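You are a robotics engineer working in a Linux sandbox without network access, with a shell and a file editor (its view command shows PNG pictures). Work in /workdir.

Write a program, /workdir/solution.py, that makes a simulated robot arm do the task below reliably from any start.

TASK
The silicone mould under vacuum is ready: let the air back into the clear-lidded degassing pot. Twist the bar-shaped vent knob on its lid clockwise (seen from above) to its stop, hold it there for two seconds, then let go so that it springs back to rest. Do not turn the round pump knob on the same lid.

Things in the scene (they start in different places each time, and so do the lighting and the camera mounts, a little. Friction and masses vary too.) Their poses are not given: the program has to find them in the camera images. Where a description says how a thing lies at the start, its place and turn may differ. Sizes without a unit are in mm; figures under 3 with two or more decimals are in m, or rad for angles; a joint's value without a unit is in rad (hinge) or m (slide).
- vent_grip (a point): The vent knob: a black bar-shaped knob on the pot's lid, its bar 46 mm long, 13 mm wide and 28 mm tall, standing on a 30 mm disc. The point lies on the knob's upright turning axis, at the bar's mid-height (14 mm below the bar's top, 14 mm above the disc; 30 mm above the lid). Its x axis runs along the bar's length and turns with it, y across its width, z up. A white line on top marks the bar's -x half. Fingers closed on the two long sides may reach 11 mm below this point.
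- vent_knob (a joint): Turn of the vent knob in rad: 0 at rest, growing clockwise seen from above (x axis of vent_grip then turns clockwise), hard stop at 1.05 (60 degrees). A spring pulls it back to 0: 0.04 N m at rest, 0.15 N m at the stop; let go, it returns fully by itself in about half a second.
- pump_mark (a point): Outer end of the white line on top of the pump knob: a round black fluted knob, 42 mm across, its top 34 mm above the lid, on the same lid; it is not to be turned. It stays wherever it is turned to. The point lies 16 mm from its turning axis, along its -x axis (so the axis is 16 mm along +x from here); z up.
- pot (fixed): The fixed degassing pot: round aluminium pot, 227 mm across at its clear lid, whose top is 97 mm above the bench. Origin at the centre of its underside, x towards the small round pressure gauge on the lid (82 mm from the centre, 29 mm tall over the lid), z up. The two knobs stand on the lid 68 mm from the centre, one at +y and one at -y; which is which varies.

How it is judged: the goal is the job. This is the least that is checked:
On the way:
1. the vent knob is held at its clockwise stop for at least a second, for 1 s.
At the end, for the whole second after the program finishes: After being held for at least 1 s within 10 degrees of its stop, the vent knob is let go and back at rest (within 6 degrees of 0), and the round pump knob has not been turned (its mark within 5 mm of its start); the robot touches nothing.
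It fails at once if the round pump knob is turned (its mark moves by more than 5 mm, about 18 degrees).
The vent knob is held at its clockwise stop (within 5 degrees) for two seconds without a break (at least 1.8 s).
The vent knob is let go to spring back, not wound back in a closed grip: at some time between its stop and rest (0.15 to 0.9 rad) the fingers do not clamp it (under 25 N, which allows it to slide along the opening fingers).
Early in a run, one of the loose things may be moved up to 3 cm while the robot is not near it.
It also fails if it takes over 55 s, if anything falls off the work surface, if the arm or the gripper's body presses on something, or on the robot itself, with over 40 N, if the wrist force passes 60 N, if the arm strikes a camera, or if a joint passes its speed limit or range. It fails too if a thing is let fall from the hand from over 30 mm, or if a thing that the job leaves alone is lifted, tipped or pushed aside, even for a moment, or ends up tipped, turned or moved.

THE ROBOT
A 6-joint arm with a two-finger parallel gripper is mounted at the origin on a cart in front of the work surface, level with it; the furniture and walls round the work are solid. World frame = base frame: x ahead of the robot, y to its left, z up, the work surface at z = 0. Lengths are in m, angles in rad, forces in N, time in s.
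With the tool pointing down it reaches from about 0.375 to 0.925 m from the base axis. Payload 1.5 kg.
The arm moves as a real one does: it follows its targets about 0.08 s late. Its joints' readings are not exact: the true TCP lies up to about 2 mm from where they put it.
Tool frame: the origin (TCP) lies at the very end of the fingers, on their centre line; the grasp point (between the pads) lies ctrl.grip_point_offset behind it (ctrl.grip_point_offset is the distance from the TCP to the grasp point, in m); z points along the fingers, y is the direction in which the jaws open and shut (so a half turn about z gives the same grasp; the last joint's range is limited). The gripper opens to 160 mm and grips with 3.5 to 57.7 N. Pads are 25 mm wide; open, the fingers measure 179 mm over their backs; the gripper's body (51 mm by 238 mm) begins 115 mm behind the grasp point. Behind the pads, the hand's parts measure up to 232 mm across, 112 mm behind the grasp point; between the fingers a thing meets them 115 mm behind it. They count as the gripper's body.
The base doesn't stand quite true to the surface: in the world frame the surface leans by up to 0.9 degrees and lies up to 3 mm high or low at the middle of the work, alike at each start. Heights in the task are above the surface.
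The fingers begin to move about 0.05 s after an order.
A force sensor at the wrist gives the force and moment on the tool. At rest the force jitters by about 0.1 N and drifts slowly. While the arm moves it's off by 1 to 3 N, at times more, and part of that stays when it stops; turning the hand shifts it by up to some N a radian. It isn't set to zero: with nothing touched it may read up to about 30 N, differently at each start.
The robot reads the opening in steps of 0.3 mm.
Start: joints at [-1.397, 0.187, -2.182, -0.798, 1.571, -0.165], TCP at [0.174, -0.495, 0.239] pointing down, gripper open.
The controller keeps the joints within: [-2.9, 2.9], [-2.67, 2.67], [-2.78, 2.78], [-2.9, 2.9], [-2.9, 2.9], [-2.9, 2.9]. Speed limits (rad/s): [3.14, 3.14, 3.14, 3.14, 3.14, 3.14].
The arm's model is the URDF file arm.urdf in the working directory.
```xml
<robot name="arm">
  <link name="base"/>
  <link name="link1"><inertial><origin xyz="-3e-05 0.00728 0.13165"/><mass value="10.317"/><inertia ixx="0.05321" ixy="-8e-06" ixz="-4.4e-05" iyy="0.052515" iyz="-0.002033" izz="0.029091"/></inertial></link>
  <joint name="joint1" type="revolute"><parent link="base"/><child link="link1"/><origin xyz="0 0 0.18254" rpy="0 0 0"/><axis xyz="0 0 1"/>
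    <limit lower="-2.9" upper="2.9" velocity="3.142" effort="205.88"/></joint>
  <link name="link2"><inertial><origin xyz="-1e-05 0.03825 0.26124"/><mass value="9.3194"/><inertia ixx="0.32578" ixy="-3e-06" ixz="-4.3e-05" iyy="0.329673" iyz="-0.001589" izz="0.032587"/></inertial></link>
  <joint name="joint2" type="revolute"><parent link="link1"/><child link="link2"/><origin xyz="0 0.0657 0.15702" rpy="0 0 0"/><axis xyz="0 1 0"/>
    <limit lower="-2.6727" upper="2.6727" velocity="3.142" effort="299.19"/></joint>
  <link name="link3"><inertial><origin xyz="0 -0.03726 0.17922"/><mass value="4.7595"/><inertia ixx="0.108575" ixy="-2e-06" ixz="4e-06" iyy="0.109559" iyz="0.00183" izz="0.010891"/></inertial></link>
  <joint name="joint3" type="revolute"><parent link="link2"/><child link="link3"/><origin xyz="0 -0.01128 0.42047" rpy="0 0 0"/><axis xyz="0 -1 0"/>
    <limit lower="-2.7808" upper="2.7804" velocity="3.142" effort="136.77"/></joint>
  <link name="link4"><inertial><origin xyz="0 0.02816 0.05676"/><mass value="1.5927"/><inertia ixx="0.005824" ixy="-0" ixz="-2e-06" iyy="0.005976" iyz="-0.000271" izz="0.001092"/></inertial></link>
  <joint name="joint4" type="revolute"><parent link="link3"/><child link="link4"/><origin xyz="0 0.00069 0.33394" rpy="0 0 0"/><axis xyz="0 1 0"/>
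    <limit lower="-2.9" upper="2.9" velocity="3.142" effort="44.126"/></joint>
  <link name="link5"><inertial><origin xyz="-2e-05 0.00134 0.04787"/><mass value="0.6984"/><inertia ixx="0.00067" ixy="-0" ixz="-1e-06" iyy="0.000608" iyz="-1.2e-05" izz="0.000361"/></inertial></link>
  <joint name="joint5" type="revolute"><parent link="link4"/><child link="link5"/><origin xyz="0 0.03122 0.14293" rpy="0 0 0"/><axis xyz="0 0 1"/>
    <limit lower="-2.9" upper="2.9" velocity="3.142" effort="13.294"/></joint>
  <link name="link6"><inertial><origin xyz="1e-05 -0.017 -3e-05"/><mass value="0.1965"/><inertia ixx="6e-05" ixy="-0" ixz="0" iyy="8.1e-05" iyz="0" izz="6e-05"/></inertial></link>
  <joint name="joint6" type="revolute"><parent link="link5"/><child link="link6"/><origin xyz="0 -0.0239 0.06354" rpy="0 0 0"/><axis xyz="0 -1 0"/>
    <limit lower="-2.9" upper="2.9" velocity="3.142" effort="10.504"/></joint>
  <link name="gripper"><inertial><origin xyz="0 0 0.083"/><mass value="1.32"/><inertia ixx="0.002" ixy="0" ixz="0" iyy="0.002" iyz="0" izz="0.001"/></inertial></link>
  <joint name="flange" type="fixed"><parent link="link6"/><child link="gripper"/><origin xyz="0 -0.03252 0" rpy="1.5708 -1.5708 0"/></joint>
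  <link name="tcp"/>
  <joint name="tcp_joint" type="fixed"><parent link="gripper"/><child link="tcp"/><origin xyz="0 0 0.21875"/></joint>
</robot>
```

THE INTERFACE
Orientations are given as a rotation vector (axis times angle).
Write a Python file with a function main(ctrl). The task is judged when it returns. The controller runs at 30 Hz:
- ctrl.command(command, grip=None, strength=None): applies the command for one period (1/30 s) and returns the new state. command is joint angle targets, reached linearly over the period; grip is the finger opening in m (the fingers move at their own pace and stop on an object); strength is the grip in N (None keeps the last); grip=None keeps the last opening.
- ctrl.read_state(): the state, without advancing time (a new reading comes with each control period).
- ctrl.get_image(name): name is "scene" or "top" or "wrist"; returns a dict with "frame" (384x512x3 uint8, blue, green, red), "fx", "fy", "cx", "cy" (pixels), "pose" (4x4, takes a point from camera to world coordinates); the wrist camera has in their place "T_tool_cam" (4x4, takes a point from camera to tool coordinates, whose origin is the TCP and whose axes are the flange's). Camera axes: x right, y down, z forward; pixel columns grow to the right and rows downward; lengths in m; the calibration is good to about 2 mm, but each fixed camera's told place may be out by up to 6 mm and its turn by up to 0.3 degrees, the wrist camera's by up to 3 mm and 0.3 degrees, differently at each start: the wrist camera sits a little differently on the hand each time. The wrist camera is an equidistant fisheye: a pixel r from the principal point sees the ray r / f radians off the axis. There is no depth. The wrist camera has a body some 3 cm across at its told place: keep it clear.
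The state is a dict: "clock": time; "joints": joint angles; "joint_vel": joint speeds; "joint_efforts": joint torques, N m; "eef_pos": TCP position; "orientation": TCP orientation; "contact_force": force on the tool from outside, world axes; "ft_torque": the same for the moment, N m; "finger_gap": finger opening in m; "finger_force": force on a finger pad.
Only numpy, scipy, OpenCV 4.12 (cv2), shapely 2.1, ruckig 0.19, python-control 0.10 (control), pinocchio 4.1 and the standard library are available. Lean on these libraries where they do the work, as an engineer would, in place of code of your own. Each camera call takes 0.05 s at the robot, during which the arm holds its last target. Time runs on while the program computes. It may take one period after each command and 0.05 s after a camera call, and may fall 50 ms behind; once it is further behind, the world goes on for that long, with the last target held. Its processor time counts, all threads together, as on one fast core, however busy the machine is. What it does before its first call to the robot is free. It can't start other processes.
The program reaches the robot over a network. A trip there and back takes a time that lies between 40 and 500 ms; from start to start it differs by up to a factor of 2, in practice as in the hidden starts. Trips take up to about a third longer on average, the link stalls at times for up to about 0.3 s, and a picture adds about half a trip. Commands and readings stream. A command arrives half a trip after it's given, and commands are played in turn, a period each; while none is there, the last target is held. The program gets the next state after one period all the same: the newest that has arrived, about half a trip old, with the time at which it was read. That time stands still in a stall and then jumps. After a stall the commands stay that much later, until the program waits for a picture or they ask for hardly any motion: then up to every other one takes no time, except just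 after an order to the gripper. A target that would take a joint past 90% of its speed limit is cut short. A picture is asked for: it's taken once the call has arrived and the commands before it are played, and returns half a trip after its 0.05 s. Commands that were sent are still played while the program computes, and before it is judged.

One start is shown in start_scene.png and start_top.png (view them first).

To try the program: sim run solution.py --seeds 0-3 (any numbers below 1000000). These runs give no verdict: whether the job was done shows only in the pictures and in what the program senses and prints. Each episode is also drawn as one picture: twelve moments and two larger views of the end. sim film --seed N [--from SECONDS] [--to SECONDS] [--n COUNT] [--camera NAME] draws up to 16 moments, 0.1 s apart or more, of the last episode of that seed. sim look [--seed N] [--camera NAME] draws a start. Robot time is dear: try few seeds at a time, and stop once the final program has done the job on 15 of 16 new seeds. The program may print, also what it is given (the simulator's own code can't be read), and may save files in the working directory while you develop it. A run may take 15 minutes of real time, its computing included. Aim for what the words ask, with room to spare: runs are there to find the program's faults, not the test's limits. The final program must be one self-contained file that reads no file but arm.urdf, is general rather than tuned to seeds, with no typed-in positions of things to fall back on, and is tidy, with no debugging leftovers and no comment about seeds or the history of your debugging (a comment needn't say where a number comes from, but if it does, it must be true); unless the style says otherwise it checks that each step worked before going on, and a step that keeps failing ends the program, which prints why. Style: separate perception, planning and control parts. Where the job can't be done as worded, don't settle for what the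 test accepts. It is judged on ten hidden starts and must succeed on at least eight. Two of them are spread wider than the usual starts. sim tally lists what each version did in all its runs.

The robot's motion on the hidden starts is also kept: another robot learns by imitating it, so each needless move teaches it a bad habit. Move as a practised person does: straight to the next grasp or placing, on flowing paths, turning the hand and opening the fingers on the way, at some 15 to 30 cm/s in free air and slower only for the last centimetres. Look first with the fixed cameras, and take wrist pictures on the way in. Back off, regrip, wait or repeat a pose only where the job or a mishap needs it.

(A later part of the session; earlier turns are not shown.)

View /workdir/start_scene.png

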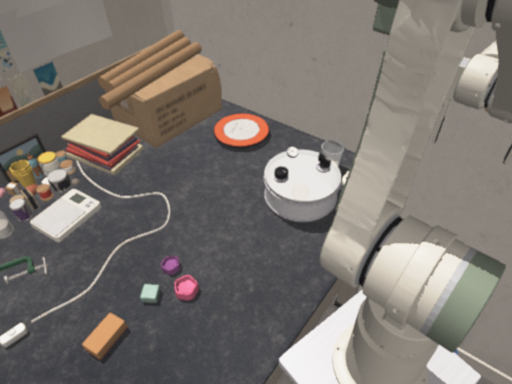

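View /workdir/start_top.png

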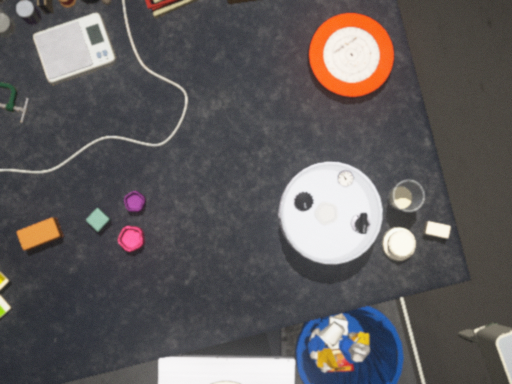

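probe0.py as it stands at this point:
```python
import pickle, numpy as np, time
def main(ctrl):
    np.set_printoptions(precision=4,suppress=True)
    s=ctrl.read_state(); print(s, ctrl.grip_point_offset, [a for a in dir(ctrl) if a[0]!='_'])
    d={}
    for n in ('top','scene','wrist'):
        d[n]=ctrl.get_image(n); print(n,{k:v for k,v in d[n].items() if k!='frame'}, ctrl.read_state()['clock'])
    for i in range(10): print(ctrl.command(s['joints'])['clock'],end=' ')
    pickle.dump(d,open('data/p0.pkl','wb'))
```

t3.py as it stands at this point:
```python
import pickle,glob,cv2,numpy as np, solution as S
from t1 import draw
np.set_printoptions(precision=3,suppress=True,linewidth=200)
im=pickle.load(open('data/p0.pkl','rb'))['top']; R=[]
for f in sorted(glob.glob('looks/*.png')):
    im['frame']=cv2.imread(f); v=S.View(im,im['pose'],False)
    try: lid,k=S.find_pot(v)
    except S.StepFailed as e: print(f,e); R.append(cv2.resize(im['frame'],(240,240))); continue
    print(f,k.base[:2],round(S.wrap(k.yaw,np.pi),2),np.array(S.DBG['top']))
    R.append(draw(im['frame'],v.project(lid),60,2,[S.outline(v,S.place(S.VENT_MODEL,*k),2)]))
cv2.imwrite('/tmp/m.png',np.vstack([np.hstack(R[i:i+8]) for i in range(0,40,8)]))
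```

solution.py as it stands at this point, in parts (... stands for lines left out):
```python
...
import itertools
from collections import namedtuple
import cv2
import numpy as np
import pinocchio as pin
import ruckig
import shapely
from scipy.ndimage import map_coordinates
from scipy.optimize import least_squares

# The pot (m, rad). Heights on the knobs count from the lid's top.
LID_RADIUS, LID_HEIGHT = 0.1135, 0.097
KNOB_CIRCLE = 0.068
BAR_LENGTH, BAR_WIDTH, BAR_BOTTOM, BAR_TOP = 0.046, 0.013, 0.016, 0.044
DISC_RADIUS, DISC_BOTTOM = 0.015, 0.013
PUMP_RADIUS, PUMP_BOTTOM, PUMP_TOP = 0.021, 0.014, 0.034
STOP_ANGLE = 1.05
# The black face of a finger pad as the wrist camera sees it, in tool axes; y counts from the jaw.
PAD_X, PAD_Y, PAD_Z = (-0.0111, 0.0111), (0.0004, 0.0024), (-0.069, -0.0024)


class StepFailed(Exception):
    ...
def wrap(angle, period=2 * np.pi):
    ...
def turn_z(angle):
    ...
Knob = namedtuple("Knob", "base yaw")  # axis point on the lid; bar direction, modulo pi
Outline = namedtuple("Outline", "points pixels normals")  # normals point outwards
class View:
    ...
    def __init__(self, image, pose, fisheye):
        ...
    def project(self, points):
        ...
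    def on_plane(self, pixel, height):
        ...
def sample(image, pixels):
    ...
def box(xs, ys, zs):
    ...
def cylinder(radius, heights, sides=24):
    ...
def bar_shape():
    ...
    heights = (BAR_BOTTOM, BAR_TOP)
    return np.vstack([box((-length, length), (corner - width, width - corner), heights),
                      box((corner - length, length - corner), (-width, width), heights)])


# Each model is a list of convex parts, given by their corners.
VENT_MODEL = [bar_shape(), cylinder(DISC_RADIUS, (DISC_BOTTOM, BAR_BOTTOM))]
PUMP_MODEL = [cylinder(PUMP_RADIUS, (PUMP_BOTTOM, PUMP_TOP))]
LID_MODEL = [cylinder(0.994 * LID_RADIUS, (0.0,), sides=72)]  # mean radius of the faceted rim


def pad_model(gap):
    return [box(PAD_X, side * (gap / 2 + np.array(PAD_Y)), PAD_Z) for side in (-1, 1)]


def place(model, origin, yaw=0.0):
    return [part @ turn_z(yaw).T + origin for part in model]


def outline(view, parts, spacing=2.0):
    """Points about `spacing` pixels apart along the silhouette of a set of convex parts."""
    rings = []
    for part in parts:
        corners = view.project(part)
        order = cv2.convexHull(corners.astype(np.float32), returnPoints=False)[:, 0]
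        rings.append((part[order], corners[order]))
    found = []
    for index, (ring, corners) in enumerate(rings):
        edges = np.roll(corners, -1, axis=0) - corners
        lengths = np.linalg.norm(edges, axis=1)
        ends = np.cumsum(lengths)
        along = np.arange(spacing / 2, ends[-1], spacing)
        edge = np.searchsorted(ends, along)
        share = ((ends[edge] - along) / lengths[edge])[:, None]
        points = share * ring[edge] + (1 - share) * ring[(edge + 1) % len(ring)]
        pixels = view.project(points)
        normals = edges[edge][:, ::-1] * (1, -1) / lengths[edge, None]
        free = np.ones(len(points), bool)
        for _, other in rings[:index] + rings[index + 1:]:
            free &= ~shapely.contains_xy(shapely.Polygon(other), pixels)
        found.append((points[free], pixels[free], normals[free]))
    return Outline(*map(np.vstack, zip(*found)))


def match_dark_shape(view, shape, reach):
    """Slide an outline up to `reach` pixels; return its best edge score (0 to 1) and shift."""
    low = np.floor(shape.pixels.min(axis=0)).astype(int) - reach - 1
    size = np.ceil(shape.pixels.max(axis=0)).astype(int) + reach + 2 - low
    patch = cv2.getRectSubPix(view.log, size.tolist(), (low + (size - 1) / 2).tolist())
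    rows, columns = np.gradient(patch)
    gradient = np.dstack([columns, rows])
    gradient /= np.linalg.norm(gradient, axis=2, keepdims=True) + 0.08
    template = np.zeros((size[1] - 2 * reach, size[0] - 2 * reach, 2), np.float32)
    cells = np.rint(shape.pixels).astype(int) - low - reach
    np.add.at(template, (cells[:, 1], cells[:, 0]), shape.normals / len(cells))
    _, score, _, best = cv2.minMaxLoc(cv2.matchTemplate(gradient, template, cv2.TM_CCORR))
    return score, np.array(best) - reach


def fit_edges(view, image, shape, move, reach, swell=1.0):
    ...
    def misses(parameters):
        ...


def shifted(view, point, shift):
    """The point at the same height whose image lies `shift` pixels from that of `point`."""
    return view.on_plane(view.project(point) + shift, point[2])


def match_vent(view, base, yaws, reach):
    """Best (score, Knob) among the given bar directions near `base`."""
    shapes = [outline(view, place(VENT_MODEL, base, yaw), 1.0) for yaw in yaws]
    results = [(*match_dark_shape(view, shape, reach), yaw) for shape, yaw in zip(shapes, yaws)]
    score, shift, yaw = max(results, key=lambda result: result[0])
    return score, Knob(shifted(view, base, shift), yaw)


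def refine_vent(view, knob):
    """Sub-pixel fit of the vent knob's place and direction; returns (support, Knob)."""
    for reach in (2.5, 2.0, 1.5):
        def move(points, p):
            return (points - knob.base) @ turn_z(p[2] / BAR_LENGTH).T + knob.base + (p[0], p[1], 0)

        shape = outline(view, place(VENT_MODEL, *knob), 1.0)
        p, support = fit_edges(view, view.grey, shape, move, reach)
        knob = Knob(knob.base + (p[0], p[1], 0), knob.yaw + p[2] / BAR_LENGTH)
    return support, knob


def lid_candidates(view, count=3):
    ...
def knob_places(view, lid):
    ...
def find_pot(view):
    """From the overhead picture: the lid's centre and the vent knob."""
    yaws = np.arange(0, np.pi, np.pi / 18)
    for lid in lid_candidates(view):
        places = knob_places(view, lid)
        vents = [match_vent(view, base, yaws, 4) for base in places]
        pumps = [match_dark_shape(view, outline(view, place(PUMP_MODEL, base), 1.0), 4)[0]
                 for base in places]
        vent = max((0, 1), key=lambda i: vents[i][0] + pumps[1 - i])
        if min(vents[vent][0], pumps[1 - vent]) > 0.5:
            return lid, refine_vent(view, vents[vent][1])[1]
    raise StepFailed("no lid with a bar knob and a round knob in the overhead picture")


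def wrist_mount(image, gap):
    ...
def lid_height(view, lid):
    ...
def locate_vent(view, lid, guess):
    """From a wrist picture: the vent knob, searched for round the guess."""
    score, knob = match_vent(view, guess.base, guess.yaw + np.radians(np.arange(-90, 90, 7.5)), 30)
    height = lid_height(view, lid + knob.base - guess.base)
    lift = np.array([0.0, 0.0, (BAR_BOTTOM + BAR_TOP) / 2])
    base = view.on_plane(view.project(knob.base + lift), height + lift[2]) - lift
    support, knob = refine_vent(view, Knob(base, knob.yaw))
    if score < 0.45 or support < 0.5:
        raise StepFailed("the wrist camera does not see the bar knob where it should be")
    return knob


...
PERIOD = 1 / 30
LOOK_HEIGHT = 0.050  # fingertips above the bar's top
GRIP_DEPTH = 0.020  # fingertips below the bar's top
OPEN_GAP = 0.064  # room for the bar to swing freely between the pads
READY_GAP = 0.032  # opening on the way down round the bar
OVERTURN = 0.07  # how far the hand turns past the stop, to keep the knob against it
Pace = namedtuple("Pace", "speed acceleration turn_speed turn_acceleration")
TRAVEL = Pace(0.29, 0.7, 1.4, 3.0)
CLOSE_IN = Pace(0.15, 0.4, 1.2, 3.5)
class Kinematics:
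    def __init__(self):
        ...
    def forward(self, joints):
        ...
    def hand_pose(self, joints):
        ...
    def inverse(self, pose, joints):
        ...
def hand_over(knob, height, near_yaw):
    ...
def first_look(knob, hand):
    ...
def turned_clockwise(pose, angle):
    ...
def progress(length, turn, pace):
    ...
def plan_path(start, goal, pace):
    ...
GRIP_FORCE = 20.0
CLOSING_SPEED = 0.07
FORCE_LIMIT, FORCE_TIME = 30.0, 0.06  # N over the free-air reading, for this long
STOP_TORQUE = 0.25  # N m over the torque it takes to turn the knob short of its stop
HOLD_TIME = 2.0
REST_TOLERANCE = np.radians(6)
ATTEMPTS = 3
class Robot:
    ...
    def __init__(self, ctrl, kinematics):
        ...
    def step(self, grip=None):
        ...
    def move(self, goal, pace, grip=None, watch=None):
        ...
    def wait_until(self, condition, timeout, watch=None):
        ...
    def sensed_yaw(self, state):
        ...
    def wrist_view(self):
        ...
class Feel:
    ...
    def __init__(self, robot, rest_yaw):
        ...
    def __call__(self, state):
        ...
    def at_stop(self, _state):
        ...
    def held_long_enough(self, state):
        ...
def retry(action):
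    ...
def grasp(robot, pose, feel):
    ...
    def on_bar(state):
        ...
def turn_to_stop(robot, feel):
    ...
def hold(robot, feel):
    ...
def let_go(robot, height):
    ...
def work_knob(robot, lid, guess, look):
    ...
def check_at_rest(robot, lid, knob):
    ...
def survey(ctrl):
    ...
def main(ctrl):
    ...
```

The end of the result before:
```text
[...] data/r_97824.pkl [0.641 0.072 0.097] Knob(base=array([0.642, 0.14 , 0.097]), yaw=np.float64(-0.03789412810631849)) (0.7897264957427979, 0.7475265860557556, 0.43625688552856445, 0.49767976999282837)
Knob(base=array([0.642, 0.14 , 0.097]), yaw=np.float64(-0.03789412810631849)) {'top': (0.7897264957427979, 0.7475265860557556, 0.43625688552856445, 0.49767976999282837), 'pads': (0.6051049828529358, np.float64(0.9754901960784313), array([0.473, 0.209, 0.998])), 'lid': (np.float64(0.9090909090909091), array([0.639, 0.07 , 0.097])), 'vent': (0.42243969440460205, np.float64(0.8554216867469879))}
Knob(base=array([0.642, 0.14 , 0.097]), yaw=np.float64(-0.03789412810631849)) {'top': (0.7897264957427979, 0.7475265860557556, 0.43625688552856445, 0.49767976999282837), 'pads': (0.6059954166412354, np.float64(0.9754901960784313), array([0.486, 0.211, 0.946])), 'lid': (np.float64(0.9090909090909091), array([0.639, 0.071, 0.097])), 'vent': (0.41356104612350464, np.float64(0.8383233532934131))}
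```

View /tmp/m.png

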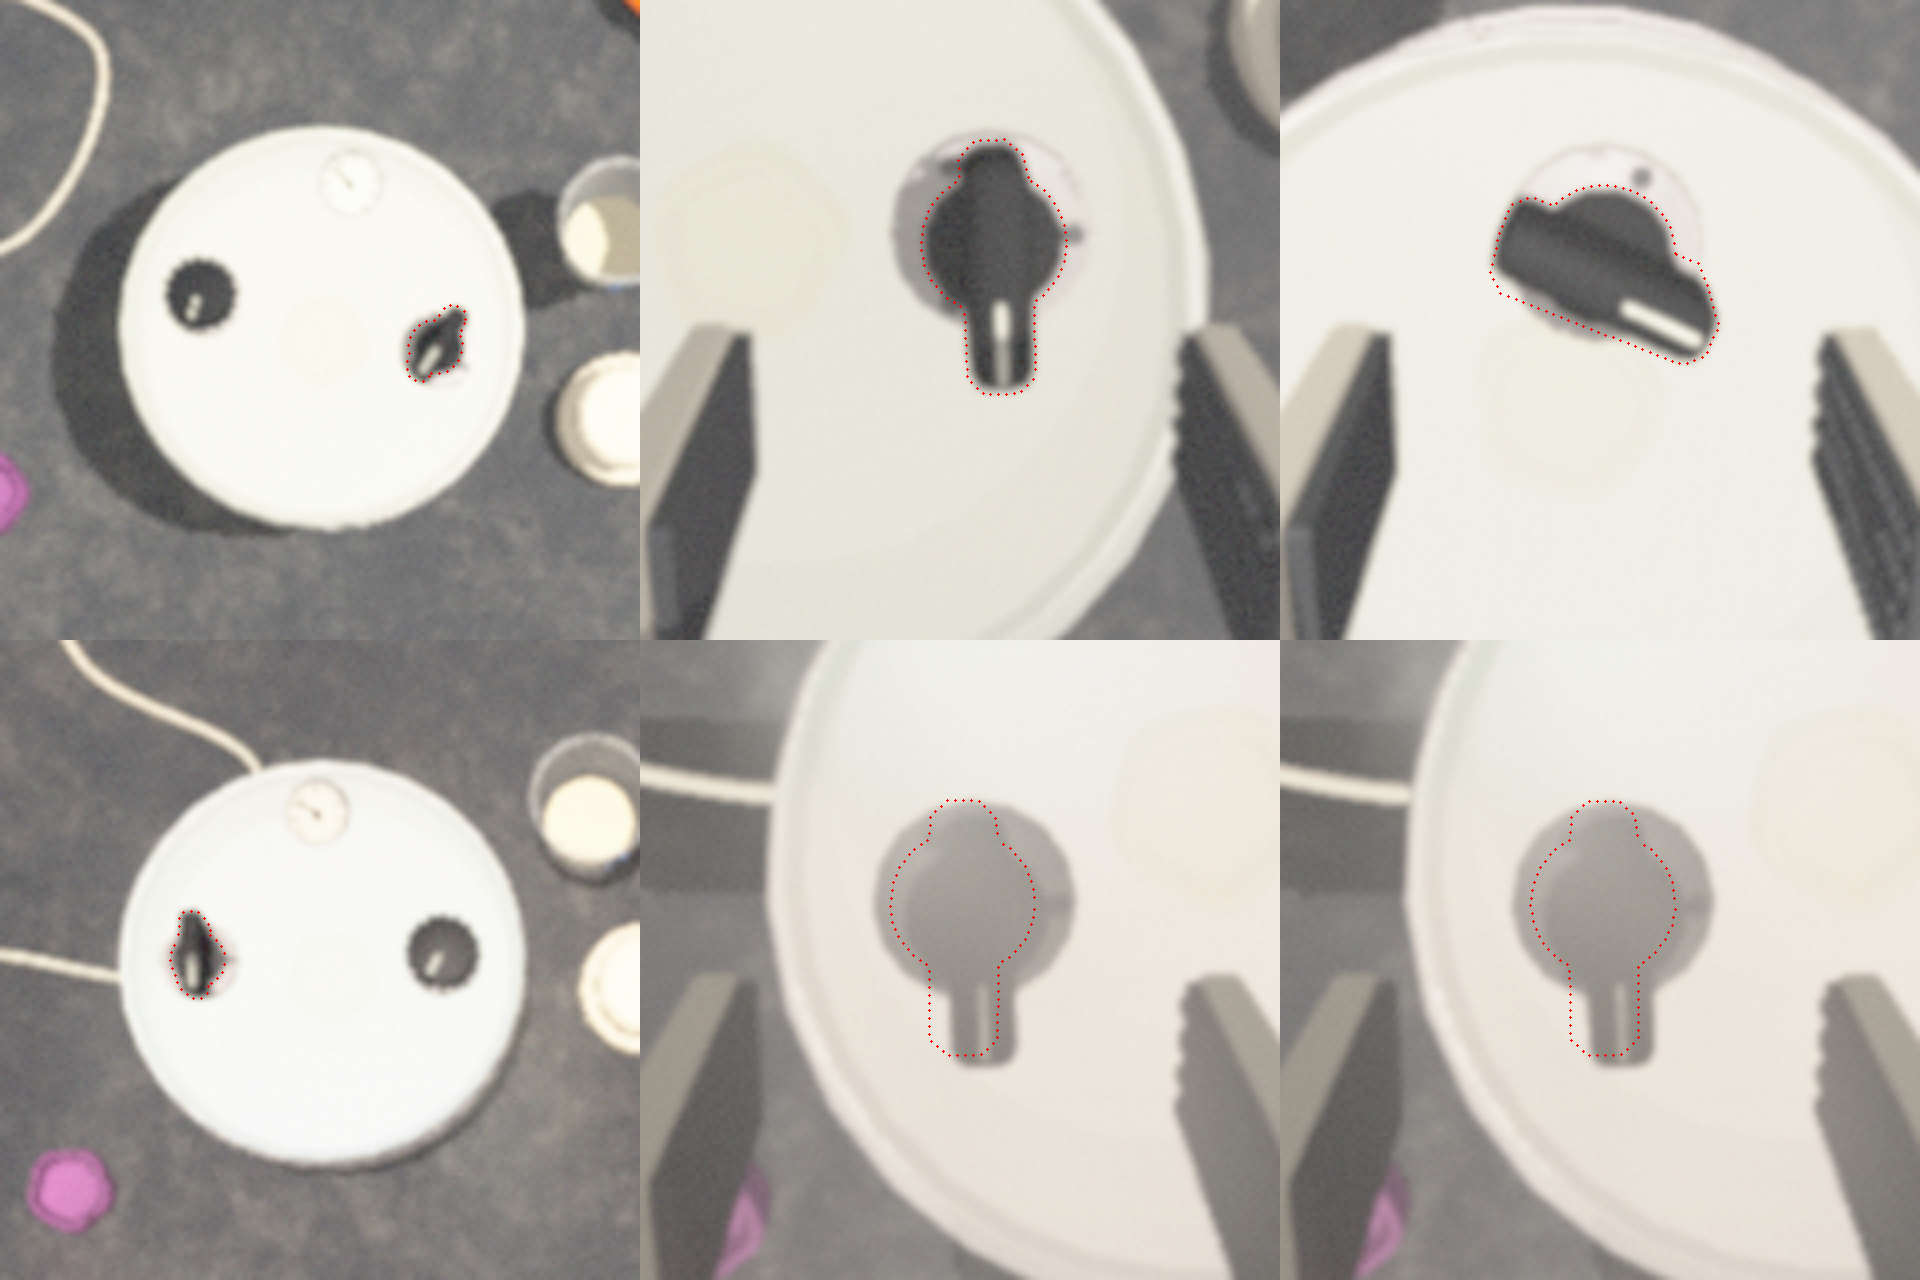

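```bash
cd /workdir; mv data/r_* old/; cat > t5.py <<'E'
import pickle,glob,cv2,numpy as np, solution as S
from scipy.optimize import minimize
np.set_printoptions(precision=2,suppress=True,linewidth=200)
K=S.Kinematics(); W=[]
for f in sorted(glob.glob('old/r_*')):
    L=pickle.load(open(f,'rb')); top=L['im'][0][1]; lid,g=S.find_pot(S.View(top,top['pose'],False))
    n,im,s,i=L['im'][1]; v=S.View(im,K.forward(s['joints'])@S.wrist_mount(im,s['finger_gap']),True)
    try: k=S.locate_vent(v,lid,g)
    except S.StepFailed: continue
    def c(p):
        o=S.outline(v,S.place([S.cylinder(p[0]*1e-3,(p[1]*1e-3,),48)],k.base),1); m=o.normals[:,1]<.6
        return -np.mean((S.sample(v.grey,o.pixels+.7*o.normals)-S.sample(v.grey,o.pixels-.7*o.normals))[m])
    r=minimize(c,[21.5,3],method='Nelder-Mead',options=dict(initial_simplex=[[21.5,3],[22,3],[21.5,5]])); print(f,r.x,r.fun)
E
python3 t5.py
```

```text
old/r_12985.pkl [21.96  3.43] -24.009262084960938
old/r_21279.pkl [21.44  1.29] -31.045907974243164
old/r_27884.pkl [21.65  4.24] -47.212791442871094
old/r_41515.pkl [21.59  1.91] -29.615867614746094
old/r_46417.pkl [21.82  2.17] -22.245479583740234
old/r_59686.pkl [21.9   0.25] -23.744218826293945
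old/r_67640.pkl [21.84  3.  ] -31.971717834472656
old/r_70472.pkl [22.35  1.1 ] -19.734243392944336
old/r_76368.pkl [21.77  2.24] -44.12865447998047
old/r_9727.pkl [21.69  3.36] -29.480411529541016
```

```bash
cd /workdir; cp solution.py sol_v1.py; python3 - <<'E'
s=open('solution.py').read()
def rep(a,b):
    global s
    assert s.count(a)==1,a
    s=s.replace(a,b)
rep("PUMP_RADIUS, PUMP_BOTTOM","COLLAR_RADIUS, COLLAR_TOP = 0.022, 0.0025  # the metal plate under the vent knob\nPUMP_RADIUS, PUMP_BOTTOM")
rep("PUMP_MODEL = [","COLLAR_MODEL = [cylinder(COLLAR_RADIUS, (COLLAR_TOP,))]\nPUMP_MODEL = [")
rep('''def outline(view, parts, spacing=2.0):
    """Points about `spacing` pixels apart along the silhouette of a set of convex parts."""
    rings = []
    for part in parts:
''','''def outline(view, parts, spacing=2.0, behind=()):
    """Points about `spacing` pixels apart along the silhouette of a set of convex parts.

    The parts `behind` add what shows of their own outlines, and hide nothing.
    """
    rings = []
    for part in (*parts, *behind):
''')
rep('''        for _, other in rings[:index] + rings[index + 1:]:
            free &= ~shapely.contains_xy(shapely.Polygon(other), pixels)
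''','''        for other in set(range(len(parts))) - {index}:
            free &= ~shapely.contains_xy(shapely.Polygon(rings[other][1]), pixels)
''')
rep('''def match_dark_shape(''','''def vent_outline(view, knob):
    """The vent knob's outline; only the wrist camera is near enough to make out the collar."""
    collar = place(COLLAR_MODEL, knob.base) if view.fisheye and COL else ()
    return outline(view, place(VENT_MODEL, *knob), 1.0, behind=collar)


def match_dark_shape(''')
rep("[outline(view, place(VENT_MODEL, base, yaw), 1.0) for yaw in yaws]","[vent_outline(view, Knob(base, yaw)) for yaw in yaws]")
rep("shape = outline(view, place(VENT_MODEL, *knob), 1.0)","shape = vent_outline(view, knob)")
rep("keepdims=True) + 0.08","keepdims=True) + SOFT")
rep("for reach in (2.5, 2.0, 1.5):","for reach in REACH:")
rep("    if score < 0.45 or support < 0.5:","    global LAST; LAST=(score,support)\n    if False:")
rep("        if min(vents[vent][0], pumps","        global TOP; TOP=(vents[vent][0], pumps[1 - vent],vents[vent][0]+ pumps[1 - vent]-vents[1-vent][0]-pumps[vent])\n        if min(vents[vent][0], pumps")
open('exp.py','w').write(s+"\nCOL=True;SOFT=.03;REACH=(2.5,2,1.5)\n")
E
cat > t6.py <<'E'
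import pickle,glob,cv2,numpy as np, exp as S, sys
from multiprocessing import Pool
cv2.setNumThreads(1)
np.set_printoptions(precision=2,suppress=True,linewidth=220)
K=S.Kinematics(); Ls=[pickle.load(open(f,'rb')) for f in sorted(glob.glob('old/r_*'))]
def veil(im,rng,a):
    y,x=np.mgrid[:384,:512]; c=np.array([260,205])+rng.uniform(-50,50,2); w=(a*np.exp(-((x-c[0])**2+(y-c[1])**2)/2/rng.uniform(60,130)**2))[...,None]
    f=(im['frame']/255.)**2.2; f=f*(1-w*.5)+w*.5
    return dict(im,frame=(255*f**(1/2.2)+rng.normal(0,1.5,f.shape)).clip(0,255).astype(np.uint8))
def loc(im,s,lid,g):
    v=S.View(im,K.forward(s['joints'])@S.wrist_mount(im,s['finger_gap']),True); return S.locate_vent(v,lid,g),S.LAST
def run(cfg):
    S.COL,S.SOFT,S.REACH=cfg; rng=np.random.default_rng(0); E=[];Q=[];D=[];Y=[]
    for L in Ls:
        top=L['im'][0][1]; lid,g=S.find_pot(S.View(top,top['pose'],False))
        _,im,s,_=L['im'][1]; k,q=loc(im,s,lid,g); Q.append(q)
        Y.append(np.degrees(S.wrap(k.yaw-g.yaw,np.pi)))
        for j in range(3): D.append(np.degrees(S.wrap(k.yaw-loc(*L['im'][2][1:3],lid,S.Knob(k.base,k.yaw+j*.044))[0].yaw,np.pi)))
        for a in (.3,.5,.7,.9):
            d=np.r_[rng.uniform(-.008,.008,2),0]
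            kk,q=loc(veil(im,rng,a),s,lid+d,S.Knob(g.base+d,g.yaw+rng.uniform(-.2,.2)))
            E.append(np.r_[np.abs(kk.base-k.base)*1e3,abs(np.degrees(S.wrap(kk.yaw-k.yaw,np.pi))),q])
    E=np.array(E); return f"{cfg}\n clean min {np.min(Q,0)} yaw-vs-top {np.array(Y)}\n rest err mean {np.mean(D):.2f} max {np.abs(D).max():.2f}\n veil max err {E[:,:4].max(0)} p90 {np.percentile(E[:,:4],90,axis=0)} min q {E[:,4:].min(0)}"
if __name__=='__main__':
  with Pool(4) as p:
    for r in p.map(run,[(c,s,r) for c in (False,True) for s in (.08,.03,.015) for r in ((2.5,2,1.5),(3,2.5,2,1.5,1.5))]): print(r)
E
OMP_NUM_THREADS=1 python3 t6.py
```

```text
(False, 0.08, (2.5, 2, 1.5))
 clean min [0.42 0.86] yaw-vs-top [ 0.62 -0.76  1.36 -2.31  2.5  -0.28  0.72 -1.39 -3.74 -0.56  2.88]
 rest err mean -2.09 max 6.59
 veil max err [ 0.72  5.65  0.5  20.79] p90 [0.14 0.15 0.42 0.19] min q [0.23 0.55]
(False, 0.08, (3, 2.5, 2, 1.5, 1.5))
 clean min [0.42 0.86] yaw-vs-top [ 0.61 -0.54  1.37 -2.3   2.57 -0.47  0.79 -1.4  -3.69 -0.56  2.88]
 rest err mean -1.95 max 6.54
 veil max err [ 0.73  5.65  0.5  20.81] p90 [0.14 0.15 0.42 0.18] min q [0.23 0.55]
(False, 0.03, (2.5, 2, 1.5))
 clean min [0.62 0.86] yaw-vs-top [ 0.62  0.14  1.36 -2.3   2.5  -0.28  0.72 -1.39 -3.79 -0.56  2.88]
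 rest err mean -1.88 max 5.08
 veil max err [ 0.46  5.02  0.51 17.72] p90 [0.14 0.14 0.4  0.17] min q [0.37 0.55]
(False, 0.03, (3, 2.5, 2, 1.5, 1.5))
 clean min [0.62 0.86] yaw-vs-top [ 0.61 -0.17  1.37 -2.3   2.57 -0.47  0.79 -1.4  -3.68 -0.56  2.88]
 rest err mean -1.84 max 4.32
 veil max err [ 0.46  5.02  0.51 17.72] p90 [0.14 0.13 0.4  0.17] min q [0.37 0.55]
(False, 0.015, (2.5, 2, 1.5))
 clean min [0.74 0.86] yaw-vs-top [ 0.62  0.14  1.36 -2.3   2.5  -0.28  0.72 -1.39 -3.79 -0.56  2.88]
 rest err mean -1.81 max 5.08
 veil max err [0.21 0.19 0.51 0.38] p90 [0.14 0.11 0.4  0.17] min q [0.5  0.78]
(False, 0.015, (3, 2.5, 2, 1.5, 1.5))
 clean min [0.74 0.86] yaw-vs-top [ 0.61 -0.17  1.37 -2.3   2.57 -0.47  0.79 -1.4  -3.68 -0.56  2.88]
 rest err mean -1.83 max 4.32
 veil max err [0.2  0.19 0.51 0.38] p90 [0.14 0.11 0.4  0.18] min q [0.5  0.78]
(True, 0.08, (2.5, 2, 1.5))
 clean min [0.5  0.66] yaw-vs-top [ 1.16 -0.63  1.6  -2.21  3.08 -0.22  0.96 -1.33 -3.65  0.16  4.24]
 rest err mean -2.32 max 5.92
 veil max err [0.22 0.42 0.5  0.62] p90 [0.15 0.25 0.4  0.43] min q [0.29 0.65]
(True, 0.08, (3, 2.5, 2, 1.5, 1.5))
 clean min [0.5  0.66] yaw-vs-top [ 1.13 -0.43  1.61 -2.2   3.18 -0.41  1.03 -1.33 -3.6   0.16  4.22]
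 rest err mean -2.43 max 5.86
 veil max err [0.22 0.42 0.5  0.62] p90 [0.15 0.25 0.4  0.44] min q [0.29 0.65]
(True, 0.03, (2.5, 2, 1.5))
 clean min [0.7  0.66] yaw-vs-top [ 1.16  0.18  1.6  -2.21  3.08 -0.22  0.96 -1.33 -3.7   0.16  4.21]
 rest err mean -2.24 max 5.92
 veil max err [0.22 0.42 0.5  0.62] p90 [0.15 0.25 0.4  0.44] min q [0.48 0.65]
(True, 0.03, (3, 2.5, 2, 1.5, 1.5))
 clean min [0.7  0.66] yaw-vs-top [ 1.13 -0.13  1.61 -2.2   3.18 -0.41  1.03 -1.33 -3.59  0.16  4.22]
 rest err mean -2.43 max 5.86
 veil max err [0.22 0.42 0.5  0.62] p90 [0.15 0.24 0.4  0.44] min q [0.48 0.65]
(True, 0.015, (2.5, 2, 1.5))
 clean min [0.76 0.66] yaw-vs-top [ 1.12  0.18  1.6  -2.21  3.08 -0.22  0.96 -1.33 -3.7   0.16  4.21]
 rest err mean -2.25 max 5.92
 veil max err [0.22 0.42 0.5  0.62] p90 [0.14 0.25 0.4  0.44] min q [0.62 0.65]
(True, 0.015, (3, 2.5, 2, 1.5, 1.5))
 clean min [0.76 0.66] yaw-vs-top [ 1.09 -0.13  1.61 -2.2   3.18 -0.41  1.03 -1.33 -3.59  0.16  4.22]
 rest err mean -2.43 max 5.86
 veil max err [0.22 0.42 0.5  0.62] p90 [0.15 0.24 0.4  0.44] min q [0.62 0.65]
```

```bash
cd /workdir; python3 - <<'E'
s=open('exp.py').read()
def rep(a,b):
    global s
    assert s.count(a)==1,a
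    s=s.replace(a,b)
a=s.index("def vent_outline"); b=s.index("def match_dark_shape"); s=s[:a]+s[b:]
rep("    shapes = [vent_outline(view, Knob(base, yaw)) for yaw in yaws]\n","    collar = place(COLLAR_MODEL, base) if with_collar else ()\n    shapes = [outline(view, place(VENT_MODEL, base, yaw), 1.0, collar) for yaw in yaws]\n")
rep("def match_vent(view, base, yaws, reach):","def match_vent(view, base, yaws, reach, with_collar=False):")
rep("    score, knob = match_vent(view, guess.base, guess.yaw + np.radians(np.arange(-90, 90, 7.5)), 30)\n","    yaws = guess.yaw + np.radians(np.arange(-90, 90, 7.5))\n    score, knob = match_vent(view, guess.base, yaws, 30, with_collar=True)\n")
rep("shape = vent_outline(view, knob)","shape = outline(view, place(VENT_MODEL, *knob), 1.0)")
open('exp.py','w').write(s)
E
cat > t7.py <<'E'
from t6 import *
print(run((True,.015,(3,2.5,2,1.5,1.5))))
top=pickle.load(open('data/p0.pkl','rb'))['top']
def veil2(im,c,rng,a):
    y,x=np.mgrid[:384,:512]; c=c+rng.uniform(-40,40,2); w=(a*np.exp(-((x-c[0])**2+(y-c[1])**2)/2/rng.uniform(50,130)**2))[...,None]
    f=(im['frame']/255.)**2.2; f=f*(1-w*.5)+w*.5
    return dict(im,frame=(255*f**(1/2.2)+rng.normal(0,1.5,f.shape)).clip(0,255).astype(np.uint8))
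for soft in (.08,.03,.015):
    S.SOFT=soft; rng=np.random.default_rng(1); A=[];B=[];bad=0
    for f in sorted(glob.glob('looks/*.png')):
        top['frame']=cv2.imread(f); v=S.View(top,top['pose'],False); lid,k=S.find_pot(v); A.append(S.TOP)
        for a in (.5,.9):
            try:
                l2,k2=S.find_pot(S.View(veil2(top,v.project(lid),rng,a),top['pose'],False)); B.append(np.r_[S.TOP,-np.linalg.norm(k2.base-k.base)*1e3,-abs(np.degrees(S.wrap(k2.yaw-k.yaw,np.pi)))])
            except S.StepFailed: bad+=1
    print(soft,np.min(A,0),np.min(B,0),bad)
E
OMP_NUM_THREADS=1 python3 t7.py
```

```text
(True, 0.015, (3, 2.5, 2, 1.5, 1.5))
 clean min [0.76 0.86] yaw-vs-top [ 0.6  -0.17  1.37 -2.3   2.57 -0.47  0.79 -1.4  -3.68 -0.56  2.88]
 rest err mean -1.84 max 4.32
 veil max err [0.2  0.19 0.5  0.38] p90 [0.14 0.11 0.4  0.17] min q [0.62 0.78]
0.08 [0.68 0.67 0.17] [ 0.5   0.5   0.19 -2.04 -9.74] 26
0.03 [0.82 0.83 0.14] [  0.63   0.7    0.18  -2.15 -12.53] 0
0.015 [0.87 0.91 0.12] [  0.74   0.82   0.19  -2.15 -12.56] 0
```

```bash
cd /workdir; python3 - <<'E'
s=open('exp.py').read()
def rep(a,b):
    global s
    assert s.count(a)==1,a
    s=s.replace(a,b)
rep("\nCOL=True;SOFT=.03;REACH=(2.5,2,1.5)\n","")
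rep("    gradient /= np.linalg.norm(gradient, axis=2, keepdims=True) + SOFT","    # Edges count by their direction more than their contrast, which glare can wash out.\n    gradient /= np.linalg.norm(gradient, axis=2, keepdims=True) + 0.02")
rep("in REACH:","in (3.0, 2.5, 2.0, 1.5, 1.5):")
rep("    global LAST; LAST=(score,support)\n    if False:","    if score < 0.5 or support < 0.5:")
s=''.join(l for l in s.splitlines(True) if 'global TOP' not in l)
open('solution.py','w').write(s)
E
diff sol_v1.py solution.py; awk 'length>100' solution.py; sim run solution.py --seeds 2000 | grep -v drawn; sim run solution.py --seeds 3000-3007 | grep -v drawn
```

```text
24a25
> COLLAR_RADIUS, COLLAR_TOP = 0.022, 0.0025  # the metal plate under the vent knob
101a103
> COLLAR_MODEL = [cylinder(COLLAR_RADIUS, (COLLAR_TOP,))]
114,115c116,120
< def outline(view, parts, spacing=2.0):
<     """Points about `spacing` pixels apart along the silhouette of a set of convex parts."""
---
> def outline(view, parts, spacing=2.0, behind=()):
>     """Points about `spacing` pixels apart along the silhouette of a set of convex parts.
> 
>     The parts `behind` add what shows of their own outlines, and hide nothing.
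>     """
117c122
<     for part in parts:
---
>     for part in (*parts, *behind):
133,134c138,139
<         for _, other in rings[:index] + rings[index + 1:]:
<             free &= ~shapely.contains_xy(shapely.Polygon(other), pixels)
---
>         for other in set(range(len(parts))) - {index}:
>             free &= ~shapely.contains_xy(shapely.Polygon(rings[other][1]), pixels)
146c151,152
<     gradient /= np.linalg.norm(gradient, axis=2, keepdims=True) + 0.08
---
>     # Edges count by their direction more than their contrast, which glare can wash out.
>     gradient /= np.linalg.norm(gradient, axis=2, keepdims=True) + 0.02
183c189
< def match_vent(view, base, yaws, reach):
---
> def match_vent(view, base, yaws, reach, with_collar=False):
185c191,192
<     shapes = [outline(view, place(VENT_MODEL, base, yaw), 1.0) for yaw in yaws]
---
>     collar = place(COLLAR_MODEL, base) if with_collar else ()
>     shapes = [outline(view, place(VENT_MODEL, base, yaw), 1.0, collar) for yaw in yaws]
193c200
<     for reach in (2.5, 2.0, 1.5):
---
>     for reach in (3.0, 2.5, 2.0, 1.5, 1.5):
267c274,275
<     score, knob = match_vent(view, guess.base, guess.yaw + np.radians(np.arange(-90, 90, 7.5)), 30)
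---
>     yaws = guess.yaw + np.radians(np.arange(-90, 90, 7.5))
>     score, knob = match_vent(view, guess.base, yaws, 30, with_collar=True)
272c280
<     if score < 0.45 or support < 0.5:
---
>     if score < 0.5 or support < 0.5:
seed 2000: ran (14.54 s, 0.16 s of it while the program computed)
  peaks (forces smoothed over 0.04 s; joint_speed as a share of its limit): {'wrist_N': 10.59, 'joint_speed': 0.38}
  printed:
    Done: the vent knob was held at its stop for 2 s and is back at rest (-2.4 degrees).
1 run
seed 3000: ran (12.46 s, 0.16 s of it while the program computed)
  peaks (forces smoothed over 0.04 s; joint_speed as a share of its limit): {'wrist_N': 5.76, 'joint_speed': 0.38}
  printed:
    Done: the vent knob was held at its stop for 2 s and is back at rest (-3.3 degrees).
seed 3001: ran (12.27 s, 0.16 s of it while the program computed)
  peaks (forces smoothed over 0.04 s; joint_speed as a share of its limit): {'wrist_N': 6.45, 'joint_speed': 0.38}
  printed:
    Done: the vent knob was held at its stop for 2 s and is back at rest (-0.6 degrees).
seed 3002: ran (11.77 s, 0.14 s of it while the program computed)
  peaks (forces smoothed over 0.04 s; joint_speed as a share of its limit): {'wrist_N': 5.59, 'joint_speed': 0.37}
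  printed:
    Done: the vent knob was held at its stop for 2 s and is back at rest (-3.2 degrees).
seed 3003: ran (13.77 s, 0.17 s of it while the program computed)
  peaks (forces smoothed over 0.04 s; joint_speed as a share of its limit): {'wrist_N': 5.28, 'joint_speed': 0.38}
  printed:
    Done: the vent knob was held at its stop for 2 s and is back at rest (-2.5 degrees).
seed 3004: ran (13.72 s, 0.13 s of it while the program computed)
  peaks (forces smoothed over 0.04 s; joint_speed as a share of its limit): {'wrist_N': 6.06, 'joint_speed': 0.38}
  printed:
    Done: the vent knob was held at its stop for 2 s and is back at rest (-1.2 degrees).
seed 3005: ran (12.82 s, 0.16 s of it while the program computed)
  peaks (forces smoothed over 0.04 s; joint_speed as a share of its limit): {'wrist_N': 2.5, 'joint_speed': 0.38}
  printed:
    Done: the vent knob was held at its stop for 2 s and is back at rest (-1.1 degrees).
seed 3006: ran (11.99 s, 0.17 s of it while the program computed)
  peaks (forces smoothed over 0.04 s; joint_speed as a share of its limit): {'wrist_N': 6.66, 'joint_speed': 0.38}
  printed:
    Done: the vent knob was held at its stop for 2 s and is back at rest (-1.1 degrees).
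seed 3007: ran (13.17 s, 0.16 s of it while the program computed)
  peaks (forces smoothed over 0.04 s; joint_speed as a share of its limit): {'wrist_N': 7.1, 'joint_speed': 0.37}
  printed:
    Done: the vent knob was held at its stop for 2 s and is back at rest (-1.0 degrees).
8 run
```

```bash
cd /workdir; sim run solution.py --seeds 3008-3015 | grep -v drawn; sim film --seed 3003 --from 4 --to 13 --n 16 --camera wrist; sim tally | tail -20
```

```text
seed 3008: ran (12.73 s, 0.17 s of it while the program computed)
  peaks (forces smoothed over 0.04 s; joint_speed as a share of its limit): {'wrist_N': 8.71, 'joint_speed': 0.38}
  printed:
    Done: the vent knob was held at its stop for 2 s and is back at rest (-1.3 degrees).
seed 3009: ran (13.03 s, 0.17 s of it while the program computed)
  peaks (forces smoothed over 0.04 s; joint_speed as a share of its limit): {'wrist_N': 2.39, 'joint_speed': 0.38}
  printed:
    Done: the vent knob was held at its stop for 2 s and is back at rest (-0.1 degrees).
seed 3010: ran (12.92 s, 0.17 s of it while the program computed)
  peaks (forces smoothed over 0.04 s; joint_speed as a share of its limit): {'wrist_N': 4.53, 'joint_speed': 0.38}
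  printed:
    Done: the vent knob was held at its stop for 2 s and is back at rest (-1.6 degrees).
seed 3011: ran (12.42 s, 0.18 s of it while the program computed)
  peaks (forces smoothed over 0.04 s; joint_speed as a share of its limit): {'wrist_N': 12.04, 'joint_speed': 0.38}
  printed:
    Done: the vent knob was held at its stop for 2 s and is back at rest (-0.3 degrees).
seed 3012: ran (11.49 s, 0.16 s of it while the program computed)
  peaks (forces smoothed over 0.04 s; joint_speed as a share of its limit): {'wrist_N': 8.07, 'joint_speed': 0.38}
  printed:
    Done: the vent knob was held at its stop for 2 s and is back at rest (-2.0 degrees).
seed 3013: ran (11.97 s, 0.16 s of it while the program computed)
  peaks (forces smoothed over 0.04 s; joint_speed as a share of its limit): {'wrist_N': 15.97, 'joint_speed': 0.38}
  printed:
    Done: the vent knob was held at its stop for 2 s and is back at rest (-1.6 degrees).
seed 3014: ran (11.86 s, 0.17 s of it while the program computed)
  peaks (forces smoothed over 0.04 s; joint_speed as a share of its limit): {'wrist_N': 5.8, 'joint_speed': 0.38}
  printed:
    Done: the vent knob was held at its stop for 2 s and is back at rest (-2.3 degrees).
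seed 3015: ran (12.27 s, 0.18 s of it while the program computed)
  peaks (forces smoothed over 0.04 s; joint_speed as a share of its limit): {'wrist_N': 3.5, 'joint_speed': 0.38}
  printed:
    Done: the vent knob was held at its stop for 2 s and is back at rest (-1.7 degrees).
8 run
picture: /workdir/pics/part_0_3003.png
version 1, probe0.py: 1 runs, on seeds 0; peak wrist force 2 N, highest fall 0 mm, largest shift of a thing to be left alone 0 mm
version 2, probe1.py: 2 runs, on seeds 0,5; peak wrist force 9 N, highest fall 0 mm, largest shift of a thing to be left alone 0 mm
version 3, dev.py: 2 runs, on seeds 1-2; peak wrist force 10 N, highest fall 0 mm, largest shift of a thing to be left alone 0 mm
version 4, dev.py: 4 runs, on seeds 100,119,123,132; peak wrist force 18 N, highest fall 0 mm, largest shift of a thing to be left alone 0 mm
version 5, dev.py: 4 runs, on seeds 111,117,119,136; peak wrist force 14 N, highest fall 0 mm, largest shift of a thing to be left alone 0 mm
version 6, solution.py: 8 runs, on seeds 2000-2007; peak wrist force 18 N, highest fall 0 mm, largest shift of a thing to be left alone 0 mm
version 7, dev.py: 2 runs, on seeds 2000,2002; peak wrist force 12 N, highest fall 0 mm, largest shift of a thing to be left alone 0 mm
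version 8, solution.py as it stands: 17 runs, on seeds 2000,3000-3015; peak wrist force 16 N, highest fall 0 mm, largest shift of a thing to be left alone 0 mm
```

View /workdir/pics/part_0_3003.png

```bash
cd /workdir; python3 -c "
import cv2,glob,numpy as np
R=[cv2.resize(cv2.imread(sorted(glob.glob(f'pics/film_*_{s}.png'))[-1])[775:1075,120:480],(450,375)) for s in range(3000,3016)]
cv2.imwrite('/tmp/m.png',np.vstack([np.hstack(R[i:i+4]) for i in range(0,16,4)]))"
mkdir -p /tmp/dev; mv probe*.py v?.py t?.py an.py show.py dev.py exp.py sol_v1.py dbg_solution.py wrap.txt data old looks __pycache__ /tmp/dev/; grep -n -i "dbg\|seed\|global" solution.py; ls
```

View /tmp/m.png

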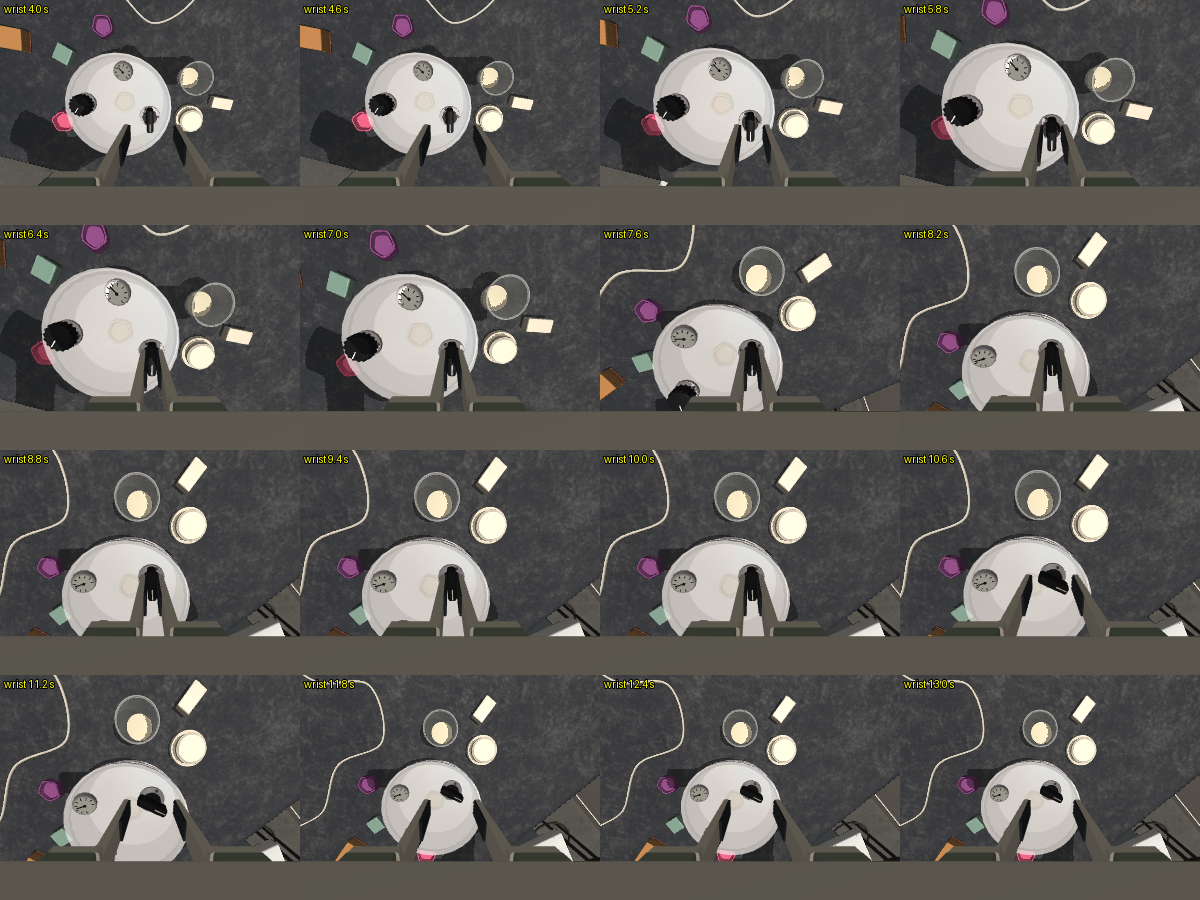

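```text
arm.urdf
pics
solution.py
start_scene.png
start_top.png
mv: cannot stat '__pycache__': No such file or directory
```

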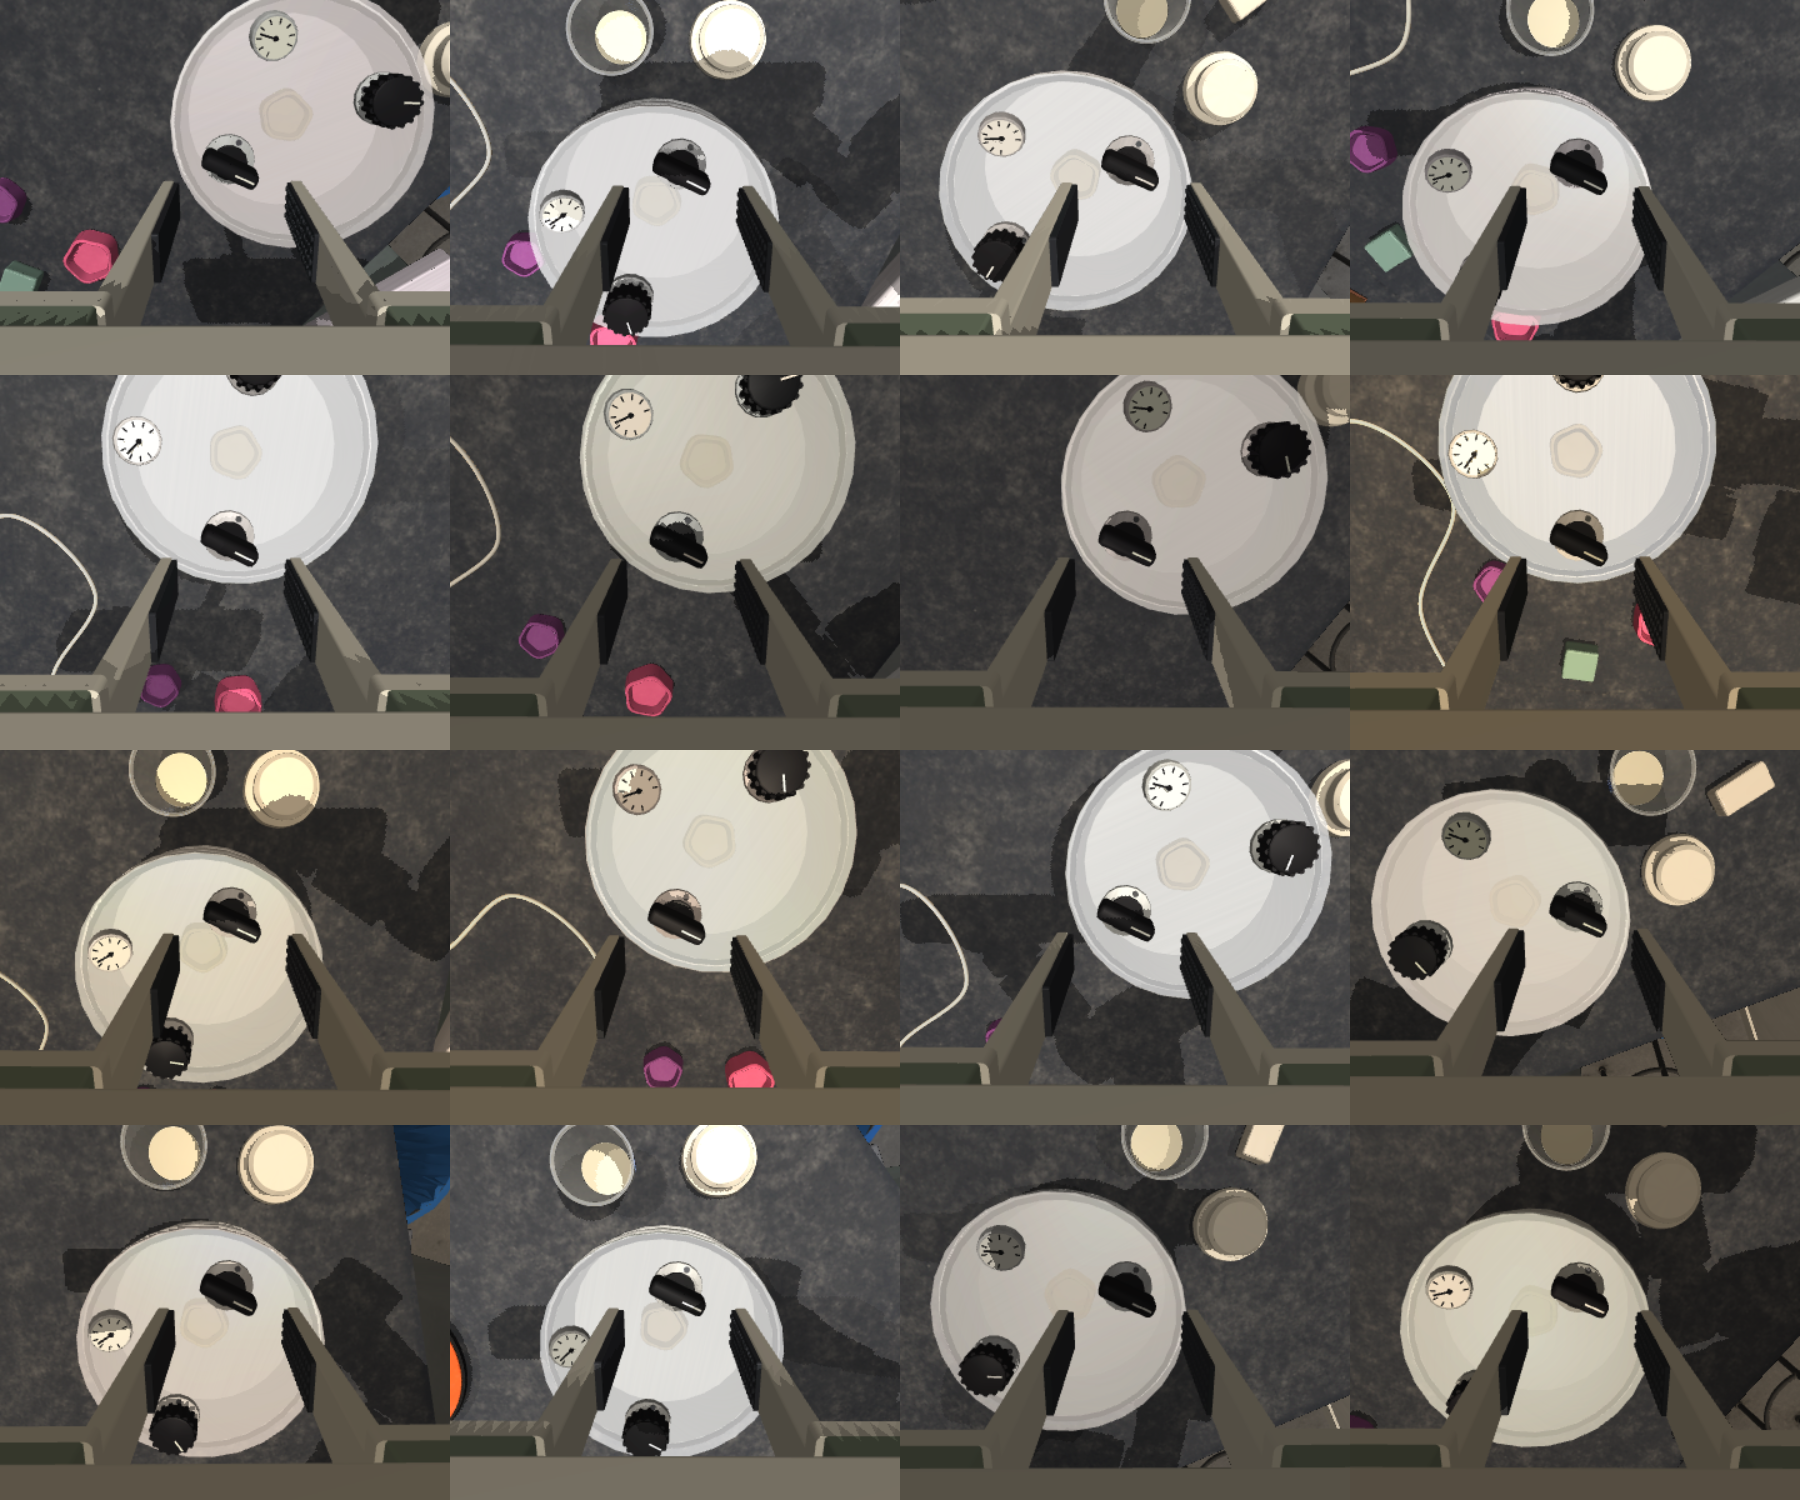

